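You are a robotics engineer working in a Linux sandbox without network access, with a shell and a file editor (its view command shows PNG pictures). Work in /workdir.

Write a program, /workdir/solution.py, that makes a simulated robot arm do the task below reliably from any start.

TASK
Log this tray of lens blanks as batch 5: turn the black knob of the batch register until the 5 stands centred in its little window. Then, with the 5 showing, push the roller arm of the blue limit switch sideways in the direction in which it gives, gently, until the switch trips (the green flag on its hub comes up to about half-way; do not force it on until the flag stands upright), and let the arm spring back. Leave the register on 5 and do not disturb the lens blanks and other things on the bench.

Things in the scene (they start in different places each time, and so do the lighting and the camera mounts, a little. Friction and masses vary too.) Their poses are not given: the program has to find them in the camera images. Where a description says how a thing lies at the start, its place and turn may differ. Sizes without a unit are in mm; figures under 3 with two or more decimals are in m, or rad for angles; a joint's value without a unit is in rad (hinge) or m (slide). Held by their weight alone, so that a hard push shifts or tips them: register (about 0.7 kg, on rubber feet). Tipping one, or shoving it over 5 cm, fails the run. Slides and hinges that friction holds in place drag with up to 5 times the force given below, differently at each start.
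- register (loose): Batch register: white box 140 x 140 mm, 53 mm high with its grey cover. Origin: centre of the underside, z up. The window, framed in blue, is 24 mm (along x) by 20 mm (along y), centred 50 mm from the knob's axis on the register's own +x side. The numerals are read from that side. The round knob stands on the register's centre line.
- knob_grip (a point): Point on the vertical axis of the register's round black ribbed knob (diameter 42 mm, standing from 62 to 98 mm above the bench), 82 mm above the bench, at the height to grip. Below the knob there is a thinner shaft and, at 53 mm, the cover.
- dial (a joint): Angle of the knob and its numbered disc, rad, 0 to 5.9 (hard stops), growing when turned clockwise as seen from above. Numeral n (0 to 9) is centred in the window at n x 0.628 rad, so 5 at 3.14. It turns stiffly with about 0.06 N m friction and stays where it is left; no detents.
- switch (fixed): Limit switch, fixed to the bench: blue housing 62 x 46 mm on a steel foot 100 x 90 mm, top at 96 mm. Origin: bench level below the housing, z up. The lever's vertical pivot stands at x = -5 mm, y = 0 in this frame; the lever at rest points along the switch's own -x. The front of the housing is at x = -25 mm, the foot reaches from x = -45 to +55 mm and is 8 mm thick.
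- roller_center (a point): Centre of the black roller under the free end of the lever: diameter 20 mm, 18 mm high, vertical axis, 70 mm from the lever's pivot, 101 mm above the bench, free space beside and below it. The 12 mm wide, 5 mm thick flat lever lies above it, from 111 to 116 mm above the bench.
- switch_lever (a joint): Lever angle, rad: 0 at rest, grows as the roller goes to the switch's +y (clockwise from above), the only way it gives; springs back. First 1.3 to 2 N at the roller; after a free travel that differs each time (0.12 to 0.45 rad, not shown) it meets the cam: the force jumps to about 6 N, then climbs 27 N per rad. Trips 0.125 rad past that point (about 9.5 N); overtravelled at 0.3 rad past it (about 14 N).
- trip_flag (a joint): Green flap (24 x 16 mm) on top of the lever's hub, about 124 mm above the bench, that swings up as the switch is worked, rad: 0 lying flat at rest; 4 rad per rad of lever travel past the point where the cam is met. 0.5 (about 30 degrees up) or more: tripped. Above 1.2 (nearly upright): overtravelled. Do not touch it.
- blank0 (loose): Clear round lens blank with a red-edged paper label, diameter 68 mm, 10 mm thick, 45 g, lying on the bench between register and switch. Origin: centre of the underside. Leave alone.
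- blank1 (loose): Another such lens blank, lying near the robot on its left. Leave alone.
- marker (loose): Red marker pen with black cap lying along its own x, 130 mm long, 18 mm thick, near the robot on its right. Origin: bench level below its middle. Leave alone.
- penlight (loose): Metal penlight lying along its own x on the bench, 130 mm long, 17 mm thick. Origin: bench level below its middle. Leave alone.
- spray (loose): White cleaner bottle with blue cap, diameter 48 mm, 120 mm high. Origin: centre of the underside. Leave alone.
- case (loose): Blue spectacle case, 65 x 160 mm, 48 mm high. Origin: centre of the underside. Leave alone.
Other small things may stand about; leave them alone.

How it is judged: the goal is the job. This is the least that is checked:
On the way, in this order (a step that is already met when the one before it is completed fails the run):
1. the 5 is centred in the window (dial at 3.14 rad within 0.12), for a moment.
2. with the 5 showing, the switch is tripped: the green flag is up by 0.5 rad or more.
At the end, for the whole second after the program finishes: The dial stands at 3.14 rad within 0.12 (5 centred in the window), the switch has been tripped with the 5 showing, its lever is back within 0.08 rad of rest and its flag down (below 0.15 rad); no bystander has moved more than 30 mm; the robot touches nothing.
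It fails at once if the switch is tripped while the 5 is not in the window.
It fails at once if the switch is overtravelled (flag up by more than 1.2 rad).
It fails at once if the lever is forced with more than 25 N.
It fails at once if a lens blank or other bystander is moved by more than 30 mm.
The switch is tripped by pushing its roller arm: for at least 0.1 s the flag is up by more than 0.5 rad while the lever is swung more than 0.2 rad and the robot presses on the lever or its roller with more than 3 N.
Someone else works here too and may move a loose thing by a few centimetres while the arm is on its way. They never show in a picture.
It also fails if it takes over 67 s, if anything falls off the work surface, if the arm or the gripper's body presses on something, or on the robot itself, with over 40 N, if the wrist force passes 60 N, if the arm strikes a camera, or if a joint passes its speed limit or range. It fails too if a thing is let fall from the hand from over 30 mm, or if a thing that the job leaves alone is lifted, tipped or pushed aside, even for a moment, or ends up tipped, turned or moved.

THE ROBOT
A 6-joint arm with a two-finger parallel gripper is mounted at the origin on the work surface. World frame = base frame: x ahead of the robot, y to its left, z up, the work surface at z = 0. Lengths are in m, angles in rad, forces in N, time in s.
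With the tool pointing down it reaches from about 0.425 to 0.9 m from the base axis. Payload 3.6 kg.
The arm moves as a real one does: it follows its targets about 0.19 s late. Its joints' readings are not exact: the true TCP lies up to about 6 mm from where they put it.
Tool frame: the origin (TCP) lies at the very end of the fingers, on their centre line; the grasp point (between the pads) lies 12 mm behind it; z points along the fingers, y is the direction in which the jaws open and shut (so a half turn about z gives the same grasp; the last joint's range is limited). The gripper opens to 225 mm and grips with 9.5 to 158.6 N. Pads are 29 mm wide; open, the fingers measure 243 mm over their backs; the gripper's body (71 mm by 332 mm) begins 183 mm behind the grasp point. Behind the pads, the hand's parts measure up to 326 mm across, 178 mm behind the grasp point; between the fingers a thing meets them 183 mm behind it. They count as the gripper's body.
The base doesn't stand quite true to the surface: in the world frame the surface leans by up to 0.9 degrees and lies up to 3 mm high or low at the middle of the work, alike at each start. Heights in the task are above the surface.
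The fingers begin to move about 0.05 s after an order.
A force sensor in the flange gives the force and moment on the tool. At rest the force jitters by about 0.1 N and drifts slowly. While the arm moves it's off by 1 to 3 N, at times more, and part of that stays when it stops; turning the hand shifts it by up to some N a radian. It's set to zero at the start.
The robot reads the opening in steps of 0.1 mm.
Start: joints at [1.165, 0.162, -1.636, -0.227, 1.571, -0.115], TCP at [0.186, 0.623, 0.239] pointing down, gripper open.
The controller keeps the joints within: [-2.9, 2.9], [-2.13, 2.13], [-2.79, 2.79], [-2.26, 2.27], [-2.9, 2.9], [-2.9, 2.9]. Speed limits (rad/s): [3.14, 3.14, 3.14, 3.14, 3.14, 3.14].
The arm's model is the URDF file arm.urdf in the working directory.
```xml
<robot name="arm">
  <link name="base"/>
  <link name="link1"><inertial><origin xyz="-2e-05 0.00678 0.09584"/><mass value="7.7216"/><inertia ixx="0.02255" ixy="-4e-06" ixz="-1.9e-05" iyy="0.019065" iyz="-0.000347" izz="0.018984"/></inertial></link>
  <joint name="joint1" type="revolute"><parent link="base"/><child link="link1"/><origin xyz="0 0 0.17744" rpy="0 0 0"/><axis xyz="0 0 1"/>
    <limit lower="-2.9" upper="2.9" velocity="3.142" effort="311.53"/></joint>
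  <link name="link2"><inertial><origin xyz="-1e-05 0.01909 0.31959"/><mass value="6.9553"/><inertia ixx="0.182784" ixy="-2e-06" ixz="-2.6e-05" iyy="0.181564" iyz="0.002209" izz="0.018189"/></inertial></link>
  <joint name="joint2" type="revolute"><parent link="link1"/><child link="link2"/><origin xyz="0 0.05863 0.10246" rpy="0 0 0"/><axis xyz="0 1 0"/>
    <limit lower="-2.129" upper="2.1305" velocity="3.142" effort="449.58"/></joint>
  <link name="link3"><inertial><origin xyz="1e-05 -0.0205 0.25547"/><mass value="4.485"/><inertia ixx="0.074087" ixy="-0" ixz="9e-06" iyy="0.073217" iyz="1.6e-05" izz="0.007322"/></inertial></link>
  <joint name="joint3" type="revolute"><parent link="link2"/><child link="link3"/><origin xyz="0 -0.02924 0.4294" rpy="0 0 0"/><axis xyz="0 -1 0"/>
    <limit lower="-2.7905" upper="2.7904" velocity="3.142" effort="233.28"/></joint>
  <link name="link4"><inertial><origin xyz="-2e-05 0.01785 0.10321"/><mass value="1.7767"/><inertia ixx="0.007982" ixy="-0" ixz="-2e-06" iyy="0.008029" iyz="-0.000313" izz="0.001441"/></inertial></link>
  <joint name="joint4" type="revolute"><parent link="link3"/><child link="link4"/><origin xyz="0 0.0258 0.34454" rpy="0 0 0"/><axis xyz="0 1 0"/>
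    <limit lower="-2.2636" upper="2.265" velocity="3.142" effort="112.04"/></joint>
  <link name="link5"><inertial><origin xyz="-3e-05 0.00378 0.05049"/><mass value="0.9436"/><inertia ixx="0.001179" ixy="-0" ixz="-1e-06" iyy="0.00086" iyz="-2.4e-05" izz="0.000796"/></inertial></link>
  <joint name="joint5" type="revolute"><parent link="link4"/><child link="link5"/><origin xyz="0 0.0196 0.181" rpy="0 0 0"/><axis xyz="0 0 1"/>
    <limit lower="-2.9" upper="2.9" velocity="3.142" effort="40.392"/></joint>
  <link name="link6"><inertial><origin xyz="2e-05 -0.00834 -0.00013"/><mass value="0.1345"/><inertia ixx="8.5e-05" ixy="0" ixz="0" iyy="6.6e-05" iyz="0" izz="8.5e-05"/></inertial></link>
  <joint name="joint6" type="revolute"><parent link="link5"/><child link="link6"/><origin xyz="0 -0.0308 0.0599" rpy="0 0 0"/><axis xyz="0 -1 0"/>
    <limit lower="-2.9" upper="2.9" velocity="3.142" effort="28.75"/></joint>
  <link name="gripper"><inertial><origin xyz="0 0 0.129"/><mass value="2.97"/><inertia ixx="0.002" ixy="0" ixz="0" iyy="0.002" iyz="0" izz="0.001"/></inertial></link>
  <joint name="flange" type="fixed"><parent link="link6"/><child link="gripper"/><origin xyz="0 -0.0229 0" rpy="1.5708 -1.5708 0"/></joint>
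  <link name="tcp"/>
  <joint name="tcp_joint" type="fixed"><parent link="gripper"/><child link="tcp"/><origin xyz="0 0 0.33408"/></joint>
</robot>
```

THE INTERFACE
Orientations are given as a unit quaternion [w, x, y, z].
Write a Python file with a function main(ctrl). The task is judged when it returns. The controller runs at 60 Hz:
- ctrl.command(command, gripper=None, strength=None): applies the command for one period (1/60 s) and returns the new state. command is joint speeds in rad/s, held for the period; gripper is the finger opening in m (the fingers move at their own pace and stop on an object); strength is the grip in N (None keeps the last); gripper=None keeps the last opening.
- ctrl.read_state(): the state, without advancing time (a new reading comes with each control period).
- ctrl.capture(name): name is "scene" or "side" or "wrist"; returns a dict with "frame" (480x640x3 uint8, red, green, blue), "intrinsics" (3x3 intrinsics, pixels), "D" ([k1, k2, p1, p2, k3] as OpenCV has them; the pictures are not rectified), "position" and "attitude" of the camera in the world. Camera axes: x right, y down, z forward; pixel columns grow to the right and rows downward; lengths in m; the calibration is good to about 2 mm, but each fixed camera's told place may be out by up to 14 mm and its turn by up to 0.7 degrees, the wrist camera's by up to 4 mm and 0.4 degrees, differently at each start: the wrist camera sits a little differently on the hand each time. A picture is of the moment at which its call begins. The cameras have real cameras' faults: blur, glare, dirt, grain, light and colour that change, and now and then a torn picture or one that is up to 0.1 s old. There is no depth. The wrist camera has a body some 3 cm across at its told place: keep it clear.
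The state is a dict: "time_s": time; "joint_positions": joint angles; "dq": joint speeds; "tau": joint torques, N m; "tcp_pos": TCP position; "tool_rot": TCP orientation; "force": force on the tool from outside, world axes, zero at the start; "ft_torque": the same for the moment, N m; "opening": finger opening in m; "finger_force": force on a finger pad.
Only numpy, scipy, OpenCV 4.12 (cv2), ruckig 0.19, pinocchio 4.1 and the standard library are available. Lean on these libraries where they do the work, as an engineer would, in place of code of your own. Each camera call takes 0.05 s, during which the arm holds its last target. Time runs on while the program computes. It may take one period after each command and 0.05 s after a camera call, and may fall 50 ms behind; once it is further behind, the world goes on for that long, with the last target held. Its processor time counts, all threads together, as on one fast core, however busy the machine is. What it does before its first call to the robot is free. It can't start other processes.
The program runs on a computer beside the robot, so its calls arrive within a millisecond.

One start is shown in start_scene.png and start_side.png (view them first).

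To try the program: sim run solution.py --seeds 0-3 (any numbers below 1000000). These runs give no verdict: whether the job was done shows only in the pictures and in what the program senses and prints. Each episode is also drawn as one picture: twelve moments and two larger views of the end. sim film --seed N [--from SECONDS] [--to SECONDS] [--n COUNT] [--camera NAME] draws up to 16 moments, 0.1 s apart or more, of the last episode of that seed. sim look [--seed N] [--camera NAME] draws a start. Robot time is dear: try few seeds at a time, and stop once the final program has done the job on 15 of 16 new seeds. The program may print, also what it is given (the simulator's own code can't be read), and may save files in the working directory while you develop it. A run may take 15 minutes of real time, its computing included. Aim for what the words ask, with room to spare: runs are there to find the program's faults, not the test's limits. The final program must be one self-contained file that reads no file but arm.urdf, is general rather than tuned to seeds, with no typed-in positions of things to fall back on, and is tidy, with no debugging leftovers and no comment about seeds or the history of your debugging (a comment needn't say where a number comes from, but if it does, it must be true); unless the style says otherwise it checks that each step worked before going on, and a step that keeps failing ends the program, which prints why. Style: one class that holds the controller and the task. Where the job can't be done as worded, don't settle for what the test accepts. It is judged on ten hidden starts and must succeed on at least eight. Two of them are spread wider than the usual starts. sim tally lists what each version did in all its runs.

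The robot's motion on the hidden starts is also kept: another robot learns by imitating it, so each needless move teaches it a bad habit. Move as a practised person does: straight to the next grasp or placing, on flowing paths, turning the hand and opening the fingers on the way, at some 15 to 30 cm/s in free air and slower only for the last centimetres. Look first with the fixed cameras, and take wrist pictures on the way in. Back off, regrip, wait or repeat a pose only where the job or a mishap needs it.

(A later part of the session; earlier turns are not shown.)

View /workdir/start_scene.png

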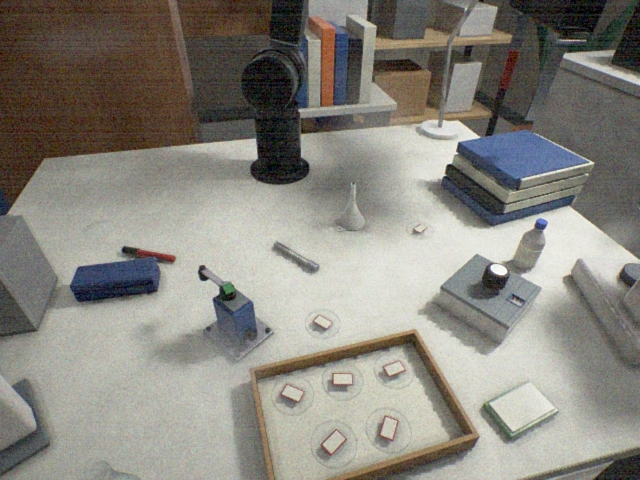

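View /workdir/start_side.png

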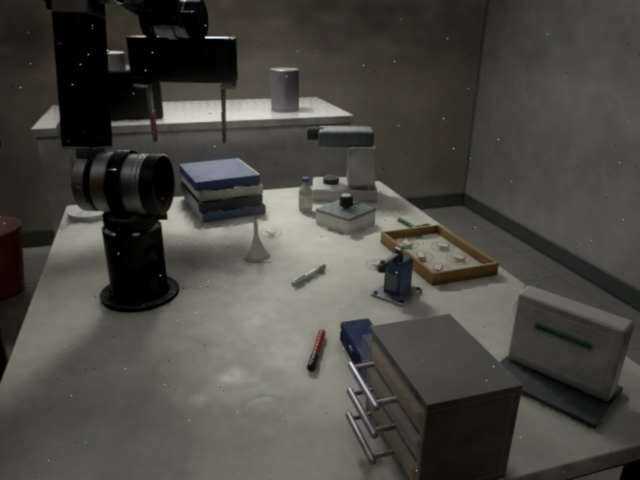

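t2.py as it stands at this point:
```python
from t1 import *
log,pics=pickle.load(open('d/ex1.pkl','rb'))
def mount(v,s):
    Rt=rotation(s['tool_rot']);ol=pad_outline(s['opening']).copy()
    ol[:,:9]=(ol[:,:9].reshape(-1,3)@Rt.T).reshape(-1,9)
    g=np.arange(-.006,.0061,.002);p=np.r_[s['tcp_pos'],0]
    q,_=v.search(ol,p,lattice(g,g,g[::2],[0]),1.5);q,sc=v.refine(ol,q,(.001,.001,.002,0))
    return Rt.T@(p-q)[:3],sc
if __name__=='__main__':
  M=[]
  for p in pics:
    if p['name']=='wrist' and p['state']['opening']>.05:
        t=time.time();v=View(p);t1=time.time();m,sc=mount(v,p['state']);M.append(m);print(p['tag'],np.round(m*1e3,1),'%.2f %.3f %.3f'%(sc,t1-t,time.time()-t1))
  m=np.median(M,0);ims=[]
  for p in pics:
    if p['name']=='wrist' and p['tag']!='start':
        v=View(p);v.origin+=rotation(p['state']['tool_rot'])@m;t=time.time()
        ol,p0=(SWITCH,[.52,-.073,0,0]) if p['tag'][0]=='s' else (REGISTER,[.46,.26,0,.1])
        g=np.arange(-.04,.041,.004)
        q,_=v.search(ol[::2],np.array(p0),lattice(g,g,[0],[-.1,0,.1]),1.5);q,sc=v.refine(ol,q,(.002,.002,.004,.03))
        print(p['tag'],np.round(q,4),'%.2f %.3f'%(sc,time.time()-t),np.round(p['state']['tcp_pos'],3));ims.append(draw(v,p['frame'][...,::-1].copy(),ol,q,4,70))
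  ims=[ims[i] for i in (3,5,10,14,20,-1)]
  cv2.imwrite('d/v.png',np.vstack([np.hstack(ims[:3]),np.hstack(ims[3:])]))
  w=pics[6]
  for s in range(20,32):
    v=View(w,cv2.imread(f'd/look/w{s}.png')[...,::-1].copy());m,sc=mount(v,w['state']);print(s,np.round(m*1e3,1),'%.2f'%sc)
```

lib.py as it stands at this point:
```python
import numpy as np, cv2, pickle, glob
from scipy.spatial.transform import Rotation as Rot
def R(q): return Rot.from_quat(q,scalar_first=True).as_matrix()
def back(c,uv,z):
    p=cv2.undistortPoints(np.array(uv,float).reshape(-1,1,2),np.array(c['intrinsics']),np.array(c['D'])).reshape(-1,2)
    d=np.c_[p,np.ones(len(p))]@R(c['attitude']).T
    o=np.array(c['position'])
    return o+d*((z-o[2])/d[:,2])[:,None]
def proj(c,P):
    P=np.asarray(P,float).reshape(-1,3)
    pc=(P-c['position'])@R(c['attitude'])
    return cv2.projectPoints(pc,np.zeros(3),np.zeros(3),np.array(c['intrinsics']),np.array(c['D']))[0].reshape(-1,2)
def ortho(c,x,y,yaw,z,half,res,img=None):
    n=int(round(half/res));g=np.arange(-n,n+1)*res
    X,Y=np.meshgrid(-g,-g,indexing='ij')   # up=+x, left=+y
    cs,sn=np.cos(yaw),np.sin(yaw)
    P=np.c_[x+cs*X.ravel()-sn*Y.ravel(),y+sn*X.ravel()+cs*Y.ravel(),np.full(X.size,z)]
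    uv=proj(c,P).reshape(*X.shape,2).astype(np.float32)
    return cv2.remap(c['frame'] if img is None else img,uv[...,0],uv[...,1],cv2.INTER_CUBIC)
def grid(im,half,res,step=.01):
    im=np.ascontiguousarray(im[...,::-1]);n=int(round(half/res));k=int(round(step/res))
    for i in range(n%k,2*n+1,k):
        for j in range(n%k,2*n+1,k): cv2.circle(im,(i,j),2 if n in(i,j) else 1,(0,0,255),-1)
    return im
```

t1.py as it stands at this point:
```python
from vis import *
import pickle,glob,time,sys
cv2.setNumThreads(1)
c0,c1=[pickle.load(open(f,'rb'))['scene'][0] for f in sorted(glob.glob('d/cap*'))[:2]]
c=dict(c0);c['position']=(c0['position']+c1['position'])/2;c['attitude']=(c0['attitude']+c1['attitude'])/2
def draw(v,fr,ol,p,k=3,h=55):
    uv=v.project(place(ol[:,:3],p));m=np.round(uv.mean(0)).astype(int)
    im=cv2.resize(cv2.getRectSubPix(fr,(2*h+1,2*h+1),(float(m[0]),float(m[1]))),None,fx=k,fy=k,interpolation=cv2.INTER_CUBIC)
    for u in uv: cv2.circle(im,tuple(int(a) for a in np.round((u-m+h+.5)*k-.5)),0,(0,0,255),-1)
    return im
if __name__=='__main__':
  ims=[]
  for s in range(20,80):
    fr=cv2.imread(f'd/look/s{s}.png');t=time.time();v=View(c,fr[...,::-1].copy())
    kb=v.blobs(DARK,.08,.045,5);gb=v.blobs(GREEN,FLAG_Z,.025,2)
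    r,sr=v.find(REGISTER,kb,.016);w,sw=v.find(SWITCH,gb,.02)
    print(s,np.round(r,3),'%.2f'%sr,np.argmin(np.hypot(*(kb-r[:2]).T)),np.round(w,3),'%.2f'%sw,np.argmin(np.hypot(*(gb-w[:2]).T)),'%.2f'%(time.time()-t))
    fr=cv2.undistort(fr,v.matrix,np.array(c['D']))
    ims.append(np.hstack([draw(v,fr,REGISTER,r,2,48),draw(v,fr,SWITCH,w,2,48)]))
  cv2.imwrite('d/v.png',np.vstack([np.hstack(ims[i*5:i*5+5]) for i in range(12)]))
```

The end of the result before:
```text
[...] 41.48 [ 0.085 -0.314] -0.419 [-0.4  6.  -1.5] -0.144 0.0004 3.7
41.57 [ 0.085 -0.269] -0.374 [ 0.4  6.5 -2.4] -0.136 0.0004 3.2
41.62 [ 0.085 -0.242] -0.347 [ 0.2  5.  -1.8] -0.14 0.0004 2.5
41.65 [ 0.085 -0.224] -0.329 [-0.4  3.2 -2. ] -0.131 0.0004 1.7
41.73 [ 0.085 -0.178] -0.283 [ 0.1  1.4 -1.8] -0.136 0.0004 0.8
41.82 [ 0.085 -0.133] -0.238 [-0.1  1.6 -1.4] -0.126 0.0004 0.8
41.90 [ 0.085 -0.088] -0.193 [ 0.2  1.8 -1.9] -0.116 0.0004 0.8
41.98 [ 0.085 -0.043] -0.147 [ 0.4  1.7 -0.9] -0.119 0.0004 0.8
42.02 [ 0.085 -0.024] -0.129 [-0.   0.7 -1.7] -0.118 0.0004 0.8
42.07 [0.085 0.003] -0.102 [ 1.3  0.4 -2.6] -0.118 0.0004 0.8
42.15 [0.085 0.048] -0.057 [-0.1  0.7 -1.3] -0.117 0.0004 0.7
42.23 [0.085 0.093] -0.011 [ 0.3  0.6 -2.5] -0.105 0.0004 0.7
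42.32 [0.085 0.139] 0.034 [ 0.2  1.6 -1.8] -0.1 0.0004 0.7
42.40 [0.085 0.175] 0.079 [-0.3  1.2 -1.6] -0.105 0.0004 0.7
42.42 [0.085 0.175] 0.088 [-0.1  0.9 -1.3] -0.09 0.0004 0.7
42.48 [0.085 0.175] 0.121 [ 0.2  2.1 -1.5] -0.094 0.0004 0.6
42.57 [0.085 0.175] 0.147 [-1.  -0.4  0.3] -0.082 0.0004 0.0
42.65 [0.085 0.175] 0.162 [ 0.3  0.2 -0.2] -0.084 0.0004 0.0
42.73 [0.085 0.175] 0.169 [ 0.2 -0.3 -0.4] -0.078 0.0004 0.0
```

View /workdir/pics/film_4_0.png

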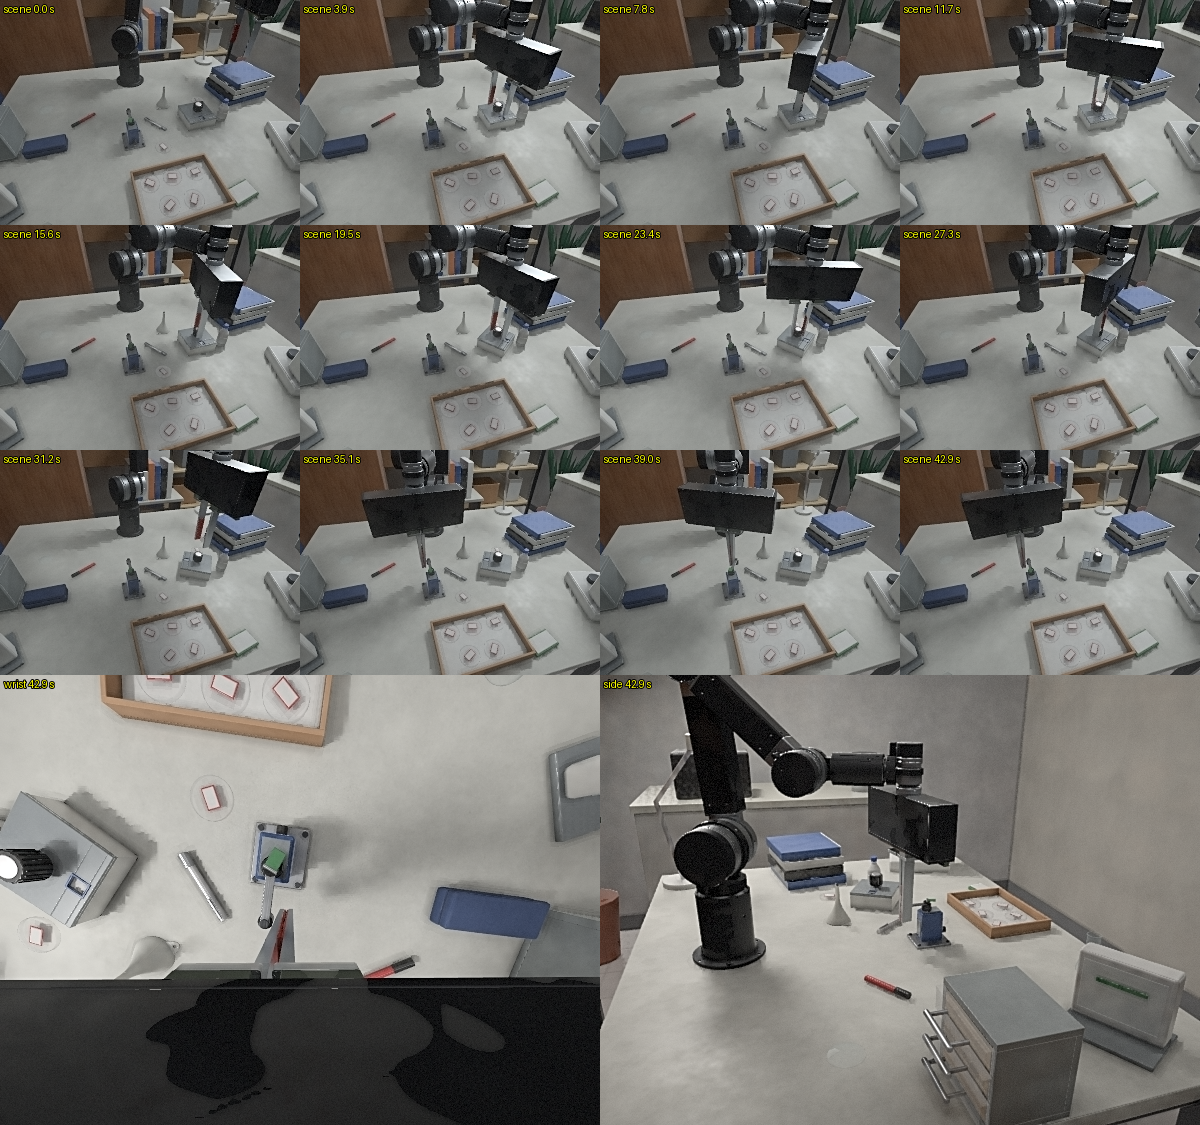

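```bash
cd /workdir; cat > t3.py <<'E'
from t2 import *
import lib
log,pics=pickle.load(open('d/ex2r.pkl','rb'))
m=np.array([.003,-.0004,.002]);out=[];ims=[]
for p in pics:
    if p['tag'] in('pre','grip','sw','back','sw2','five') and p['name']=='wrist':
        v=View(p);Rt=rotation(p['state']['tool_rot']);v.origin+=Rt@m;p['position']=v.origin
        q,sc=v.find(REGISTER,[[.47,.26]],.008);q,sc=v.refine(REGISTER,q,(.001,.001,.003,.02))
        yaw=np.arctan2(Rt[1,0],Rt[0,0]);out.append((p,q,yaw))
        print(p['tag'],np.round(q,4),'%.2f'%sc,'psi %.3f'%(yaw-q[3]))
        im=lib.ortho(p,q[0]+.05*np.cos(q[3]),q[1]+.05*np.sin(q[3]),q[3]+np.pi,q[2]+.053,.022,.0002)[...,::-1].copy()
        cv2.putText(im,'%.2f'%(yaw-q[3]),(5,15),0,.5,(0,0,255));ims.append(im)
pickle.dump(out,open('d/sweep.pkl','wb'))
ims+=[ims[0]*0]*(-len(ims)%7)
cv2.imwrite('d/v.png',np.vstack([np.hstack(ims[i:i+7]) for i in range(0,len(ims),7)]))
E
python3 t3.py
```

View /workdir/d/v.png

```text
pre [0.4701 0.2607 0.0027 0.0508] 0.33 psi 1.896
pre [0.47   0.2608 0.0028 0.0513] 0.33 psi 1.896
grip [0.47   0.2604 0.0029 0.0515] 0.41 psi 1.896
grip [0.47   0.2604 0.0027 0.0511] 0.41 psi 1.896
sw [0.4702 0.2609 0.0027 0.0536] 0.41 psi 1.616
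sw [0.4706 0.2602 0.0005 0.0528] 0.43 psi 1.320
sw [0.4708 0.2606 0.0015 0.0513] 0.45 psi 1.029
sw [0.4716 0.2608 0.0028 0.0526] 0.41 psi 0.735
sw [0.4711 0.2609 0.0013 0.0484] 0.41 psi 0.447
sw [0.4715 0.2609 0.002  0.0395] 0.44 psi 0.164
sw [0.472  0.2604 0.003  0.0403] 0.39 psi -0.130
sw [0.4725 0.2597 0.0042 0.0405] 0.38 psi -0.422
sw [0.472  0.2594 0.0034 0.0493] 0.35 psi -0.723
sw [0.4714 0.258  0.0058 0.0473] 0.37 psi -1.014
sw [0.4712 0.2572 0.0075 0.0516] 0.38 psi -1.310
sw [0.471  0.2588 0.0031 0.0523] 0.37 psi -1.603
sw [0.4706 0.2581 0.0051 0.0418] 0.34 psi -1.885
back [0.471  0.2601 0.0016 0.7031] 0.41 psi 1.243
sw2 [0.4719 0.2571 0.0064 0.7118] 0.34 psi -1.514
sw2 [0.4724 0.2573 0.0067 0.7192] 0.34 psi -1.254
sw2 [0.4723 0.2576 0.0052 0.7226] 0.37 psi -0.970
sw2 [0.4714 0.2592 0.0032 0.7067] 0.37 psi -0.670
sw2 [0.4708 0.2612 0.0016 0.7016] 0.41 psi -0.381
sw2 [0.471  0.2607 0.0021 0.7166] 0.38 psi -0.113
sw2 [0.471  0.2611 0.0012 0.7081] 0.40 psi 0.179
five [ 4.7050e-01  2.5900e-01  1.2000e-03 -2.0746e+00] 0.44 psi -0.057
```

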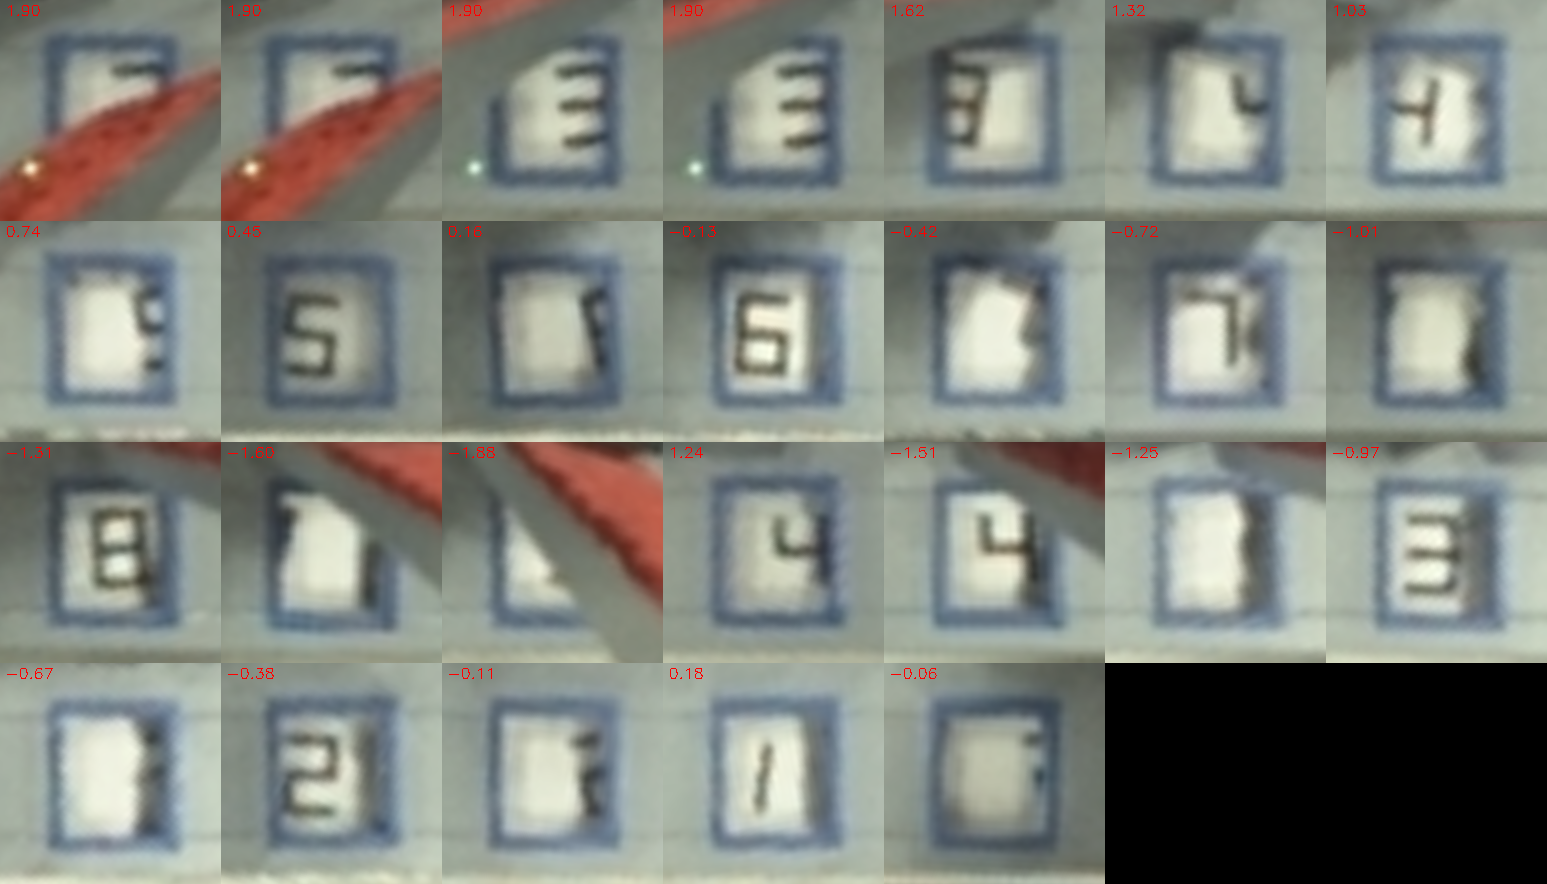

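```bash
cd /workdir; cat > t4.py <<'E'
from t2 import *
ANG=np.arange(0,2*np.pi,2*np.pi/630)
GRID=lattice(np.arange(.039,.0611,.001),np.arange(-.012,.0121,.001))
SEG=dict(a=(-1,1,1,1),b=(1,1,1,0),c=(1,0,1,-1),d=(-1,-1,1,-1),e=(-1,0,-1,-1),f=(-1,1,-1,0),g=(-1,0,1,0))
NUM="abcdef bc abged abgcd fgbc afgcd afgedc abc abcdefg abcdfg".split()
def templates(hw,hh,stroke,blur,r0=.05):
    res=.00025;n=280;img=np.zeros((2*n+1,2*n+1),np.float32)
    for k,segs in enumerate(NUM):
        for s in segs:
            u0,v0,u1,v1=SEG[s];us=sorted((u0*hw,u1*hw));vs=sorted((v0*hh,v1*hh));h=stroke/2
            c=np.array([[r0-v,u,0] for u,v in((us[0]-h,vs[0]-h),(us[1]+h,vs[0]-h),(us[1]+h,vs[1]+h),(us[0]-h,vs[1]+h))])
            p=place(c,[0,0,0,k*np.pi/5])[:,:2]/res+n
            cv2.fillConvexPoly(img,np.round(p*16).astype(np.int32),1,shift=4)
    img=cv2.GaussianBlur(img,(0,0),blur/res)
    p=place(np.c_[GRID,np.zeros(len(GRID))],np.c_[np.zeros((len(ANG),3)),ANG])[...,:2]/res+n
    return cv2.remap(img,p.astype(np.float32),None,cv2.INTER_LINEAR)
def read(v,pose,T,z=.049,margin=.0012,st=None,lo=.5,full=False):
    P=place(np.c_[GRID,np.full(len(GRID),z)],pose);y=v.sample(P[None],DARK)[0]
    c,s=np.cos(pose[3]),np.sin(pose[3]);e=v.origin-pose[:3];eye=np.array([c*e[0]+s*e[1],-s*e[0]+c*e[1],e[2]])
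    top=(GRID+(eye[:2]-GRID)*(.0535-z)/(eye[2]-z)-(WINDOW_X,0))
    room=np.array(WINDOW_HALF)-np.abs(top);ok=room.min(1)>margin
    if st is not None:
        ray=P[:,None]+(v.origin-P)[:,None]*np.linspace(0,.5,26)[:,None];L=(ray-st['tcp_pos'])@rotation(st['tool_rot'])
        ok&=~((np.abs(L[...,0])<.017)&(np.abs(np.abs(L[...,1])-st['opening']/2-.004)<.007)&(L[...,2]<.003)).any(1)
    u,w=(top/WINDOW_HALF).T
    B=[u*0+1,u,w,u*u,w*w,u*w]
    for k,x in((0,u),(1,w)):
        for sg in(-1,1):
            d=WINDOW_HALF[k]*(1-sg*x)
            B+=[np.exp(-(d/.003)**2),np.exp(-(d/.005)**2)][:1+k]
    if ok.sum()<60:return None
    Q=np.linalg.qr(np.array(B).T[ok])[0];y=y[ok];y=y-Q@(Q.T@y);t=T[:,ok];t=t-(t@Q)@Q.T
    tt=(t*t).sum(1)+1e-9;ty=t@y;a=np.clip(ty/tt,lo,2.5);rss=(y@y-2*a*ty+a*a*tt)/ok.sum()
    if full:return rss,a,ok.sum()
    return rss
sw=pickle.load(open('d/sweep.pkl','rb'))
log,pics=pickle.load(open('d/ex2r.pkl','rb'))
data=[]
for i,(p,q,yaw) in enumerate(sw):
    psi=yaw-q[3];th=(3.685 if p['tag'] in('pre','grip','sw','back') else .928)-psi
    if p['tag']=='five':continue
    data.append((View(p),q,th,p['state']))
if __name__=='__main__':
    from scipy.optimize import minimize
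    def cost(x):
        T=templates(*x[:4]*1e-3,r0=x[5]*1e-3);tot=0
        for v,q,th,st in data[2:]:
            r=read(v,q,T,x[4]*1e-3,st=st)
            if r is not None:tot+=np.log(r[np.abs(ANG-th)<.06].min())
        return tot
    x=np.array([4.25,7.5,1.8,1.0,49,50])
    for it in range(2):
      for k,st in enumerate([.25,.25,.3,.15,.7,.4]):
        cs=[cost(x+np.eye(6)[k]*st*j) for j in(-2,-1,0,1,2)];x[k]+=st*(np.argmin(cs)-2);print(k,np.round(cs,2),x)
    T=templates(*x[:4]*1e-3,r0=x[5]*1e-3)
    def rep(th,r):
        if r is None:print('%.3f hidden'%th);return
        r,a,n=r;i=r.argmin();o=np.abs(ANG-ANG[i])>.2;j=np.where(o,r,9).argmin();k=np.where(np.abs(ANG-th)<.06,r,9).argmin()
        print('%.3f best %.3f (%+.3f) a %.2f rms %.3f n %d | 2nd %.2f margin %.2f | truth deficit %.2f'%(th,ANG[i],ANG[i]-th,a[i],r[i]**.5,n,ANG[j],np.log(r[j]/r[i]),np.log(r[k]/r[i])))
    for v,q,th,st in data: rep(th,read(v,q,T,x[4]*1e-3,st=st,full=True))
    T=templates(*x[:3]*1e-3,.0016,r0=x[5]*1e-3)
    sc=[p for p in pics if p['name']=='scene' and p['tag'] in('sw','back','sw2')]
    for p,(_,q,th,st) in zip(sc,data[4:]):
        v=View(p);g=np.arange(-.03,.031,.004);q=q*[1,1,0,1];q,_=v.search(REGISTER,q,lattice(g,g,[0],[0]),1.5);q,s=v.refine(REGISTER,q,(.002,.002,0,.02))
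        print('%.2f'%s,end=' ');rep(th,read(v,q,T,x[4]*1e-3,.0018,st=st,full=True))
E
python3 t4.py
python3 - <<'E'
from t1 import *
import lib
ims=[]
for s in range(20,80):
    fr=cv2.imread(f'd/look/s{s}.png');v=View(c,fr[...,::-1].copy())
    r,sr=v.find(REGISTER,v.blobs(DARK,.08,.045,5),.016)
    if abs(r[3])>1.1: r,_=max((v.refine(REGISTER,np.r_[r[:3],y],(.003,.003,0,.05)) for y in np.arange(-.9,.9,.15)),key=lambda f:f[1])
    im=lib.ortho(c,r[0]+.05*np.cos(r[3]),r[1]+.05*np.sin(r[3]),r[3]+np.pi,.053,.02,.00025,fr);im=cv2.normalize(im,None,0,255,cv2.NORM_MINMAX);cv2.putText(im,str(s),(2,12),0,.4,(0,0,255));ims.append(im)
cv2.imwrite('d/v.png',np.vstack([np.hstack(ims[i:i+10]) for i in range(0,60,10)]))
E
```

View /workdir/d/v.png

```text
0 [-134.53 -136.08 -136.58 -136.17 -135.31] [ 4.25  7.5   1.8   1.   49.   50.  ]
1 [-140.32 -139.7  -136.58 -132.81 -128.97] [ 4.25  7.    1.8   1.   49.   50.  ]
2 [-140.94 -140.88 -140.32 -139.53 -138.41] [ 4.25  7.    1.2   1.   49.   50.  ]
3 [-136.32 -139.37 -140.94 -140.93 -139.6 ] [ 4.25  7.    1.2   1.   49.   50.  ]
4 [-139.34 -140.16 -140.94 -140.3  -138.84] [ 4.25  7.    1.2   1.   49.   50.  ]
5 [-125.83 -134.24 -140.94 -138.99 -130.99] [ 4.25  7.    1.2   1.   49.   50.  ]
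0 [-137.11 -139.52 -140.94 -141.33 -140.09] [ 4.5  7.   1.2  1.  49.  50. ]
1 [-136.24 -139.17 -141.33 -140.55 -137.47] [ 4.5  7.   1.2  1.  49.  50. ]
2 [-141.   -141.38 -141.33 -140.95 -140.56] [ 4.5  7.   0.9  1.  49.  50. ]
3 [-135.26 -139.12 -141.38 -141.64 -140.6 ] [ 4.5   7.    0.9   1.15 49.   50.  ]
4 [-140.11 -141.13 -141.64 -140.69 -139.3 ] [ 4.5   7.    0.9   1.15 49.   50.  ]
5 [-127.23 -135.03 -141.64 -139.4  -131.85] [ 4.5   7.    0.9   1.15 49.   50.  ]
1.789 best 1.147 (-0.642) a 1.50 rms 0.028 n 128 | 2nd 4.29 margin 0.03 | truth deficit 0.08
1.789 best 1.147 (-0.642) a 1.58 rms 0.026 n 130 | 2nd 4.29 margin 0.06 | truth deficit 0.11
1.789 best 1.775 (-0.014) a 1.57 rms 0.038 n 375 | 2nd 5.55 margin 1.15 | truth deficit 0.00
1.789 best 1.775 (-0.014) a 1.54 rms 0.041 n 375 | 2nd 5.55 margin 1.07 | truth deficit 0.00
2.069 best 5.834 (+3.766) a 1.21 rms 0.044 n 396 | 2nd 5.21 margin 0.02 | truth deficit 0.06
2.365 best 2.334 (-0.031) a 1.39 rms 0.038 n 396 | 2nd 5.48 margin 1.16 | truth deficit 0.00
2.656 best 2.653 (-0.003) a 1.19 rms 0.049 n 374 | 2nd 5.79 margin 0.85 | truth deficit 0.00
2.950 best 2.932 (-0.018) a 0.98 rms 0.034 n 396 | 2nd 5.45 margin 0.03 | truth deficit 0.00
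3.238 best 3.231 (-0.007) a 1.04 rms 0.054 n 396 | 2nd 3.87 margin 0.34 | truth deficit 0.00
3.521 best 4.767 (+1.246) a 1.24 rms 0.026 n 374 | 2nd 6.02 margin 0.02 | truth deficit 0.05
3.815 best 3.810 (-0.005) a 1.33 rms 0.051 n 396 | 2nd 3.18 margin 0.65 | truth deficit 0.00
4.107 best 1.516 (-2.591) a 0.52 rms 0.063 n 396 | 2nd 4.67 margin 0.00 | truth deficit 0.11
4.408 best 4.398 (-0.010) a 1.25 rms 0.079 n 396 | 2nd 0.63 margin 0.46 | truth deficit 0.00
4.699 best 4.328 (-0.370) a 0.50 rms 0.065 n 396 | 2nd 1.03 margin 0.04 | truth deficit 0.20
4.995 best 4.967 (-0.028) a 1.36 rms 0.053 n 396 | 2nd 5.60 margin 0.64 | truth deficit 0.00
5.288 best 2.783 (-2.506) a 2.00 rms 0.038 n 323 | 2nd 0.90 margin 0.02 | truth deficit 0.08
5.570 best 6.173 (+0.604) a 0.86 rms 0.025 n 121 | 2nd 4.92 margin 0.01 | truth deficit 0.80
2.442 best 2.414 (-0.028) a 1.31 rms 0.036 n 396 | 2nd 5.56 margin 1.33 | truth deficit 0.00
2.442 best 2.433 (-0.009) a 1.31 rms 0.048 n 371 | 2nd 5.57 margin 1.15 | truth deficit 0.00
2.182 best 0.509 (-1.673) a 0.54 rms 0.042 n 396 | 2nd 2.16 margin 0.07 | truth deficit 0.07
1.898 best 1.875 (-0.023) a 1.05 rms 0.077 n 396 | 2nd 5.64 margin 0.31 | truth deficit 0.00
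1.598 best 0.957 (-0.640) a 0.93 rms 0.040 n 374 | 2nd 1.59 margin 0.02 | truth deficit 0.02
1.309 best 1.326 (+0.018) a 1.11 rms 0.053 n 396 | 2nd 1.95 margin 0.99 | truth deficit 0.00
1.041 best 1.027 (-0.013) a 0.92 rms 0.042 n 396 | 2nd 3.54 margin 0.30 | truth deficit 0.00
0.749 best 0.758 (+0.009) a 1.02 rms 0.033 n 374 | 2nd 2.64 margin 0.77 | truth deficit 0.00
0.23 2.069 best 0.808 (-1.261) a 1.30 rms 0.027 n 272 | 2nd 2.70 margin 0.02 | truth deficit 0.25
0.23 2.365 best 2.344 (-0.021) a 0.50 rms 0.031 n 272 | 2nd 5.49 margin 0.31 | truth deficit 0.00
0.22 2.656 best 2.663 (+0.007) a 1.21 rms 0.038 n 272 | 2nd 0.78 margin 0.19 | truth deficit 0.00
0.20 2.950 best 2.324 (-0.626) a 0.86 rms 0.046 n 272 | 2nd 3.56 margin 0.26 | truth deficit 0.56
0.22 3.238 best 3.890 (+0.651) a 0.50 rms 0.025 n 272 | 2nd 3.26 margin 0.01 | truth deficit 0.01
0.24 3.521 best 3.501 (-0.021) a 0.54 rms 0.023 n 289 | 2nd 4.76 margin 0.05 | truth deficit 0.00
0.26 3.815 best 3.181 (-0.633) a 0.50 rms 0.024 n 272 | 2nd 3.81 margin 0.02 | truth deficit 0.02
0.29 4.107 best 4.079 (-0.028) a 0.86 rms 0.020 n 272 | 2nd 1.54 margin 0.08 | truth deficit 0.00
0.26 4.408 best 0.000 (-4.408) a 0.61 rms 0.032 n 272 | 2nd 6.27 margin 0.03 | truth deficit 0.13
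0.26 4.699 best 3.391 (-1.308) a 0.96 rms 0.023 n 272 | 2nd 0.43 margin 0.02 | truth deficit 0.02
0.21 4.995 best 3.082 (-1.913) a 0.52 rms 0.043 n 272 | 2nd 3.72 margin 0.01 | truth deficit 0.11
0.23 5.288 best 0.788 (-4.500) a 0.50 rms 0.029 n 272 | 2nd 2.69 margin 0.03 | truth deficit 0.15
0.22 5.570 best 3.022 (-2.548) a 0.58 rms 0.037 n 289 | 2nd 5.54 margin 0.35 | truth deficit 0.35
0.21 2.442 best 2.414 (-0.028) a 0.50 rms 0.035 n 299 | 2nd 5.54 margin 0.05 | truth deficit 0.00
0.23 2.442 best 3.032 (+0.589) a 0.50 rms 0.030 n 300 | 2nd 1.34 margin 0.13 | truth deficit 0.16
0.24 2.182 best 2.134 (-0.048) a 0.50 rms 0.019 n 297 | 2nd 0.42 margin 0.06 | truth deficit 0.00
0.22 1.898 best 5.017 (+3.119) a 0.61 rms 0.033 n 298 | 2nd 5.64 margin 0.02 | truth deficit 0.11
0.24 1.598 best 4.139 (+2.541) a 0.50 rms 0.020 n 300 | 2nd 0.73 margin 0.06 | truth deficit 0.11
0.21 1.309 best 2.603 (+1.294) a 0.87 rms 0.031 n 300 | 2nd 5.74 margin 0.18 | truth deficit 0.28
0.21 1.041 best 0.967 (-0.073) a 0.55 rms 0.025 n 300 | 2nd 3.52 margin 0.48 | truth deficit 0.06
0.19 0.749 best 0.738 (-0.011) a 0.89 rms 0.029 n 315 | 2nd 0.11 margin 0.09 | truth deficit 0.00
```

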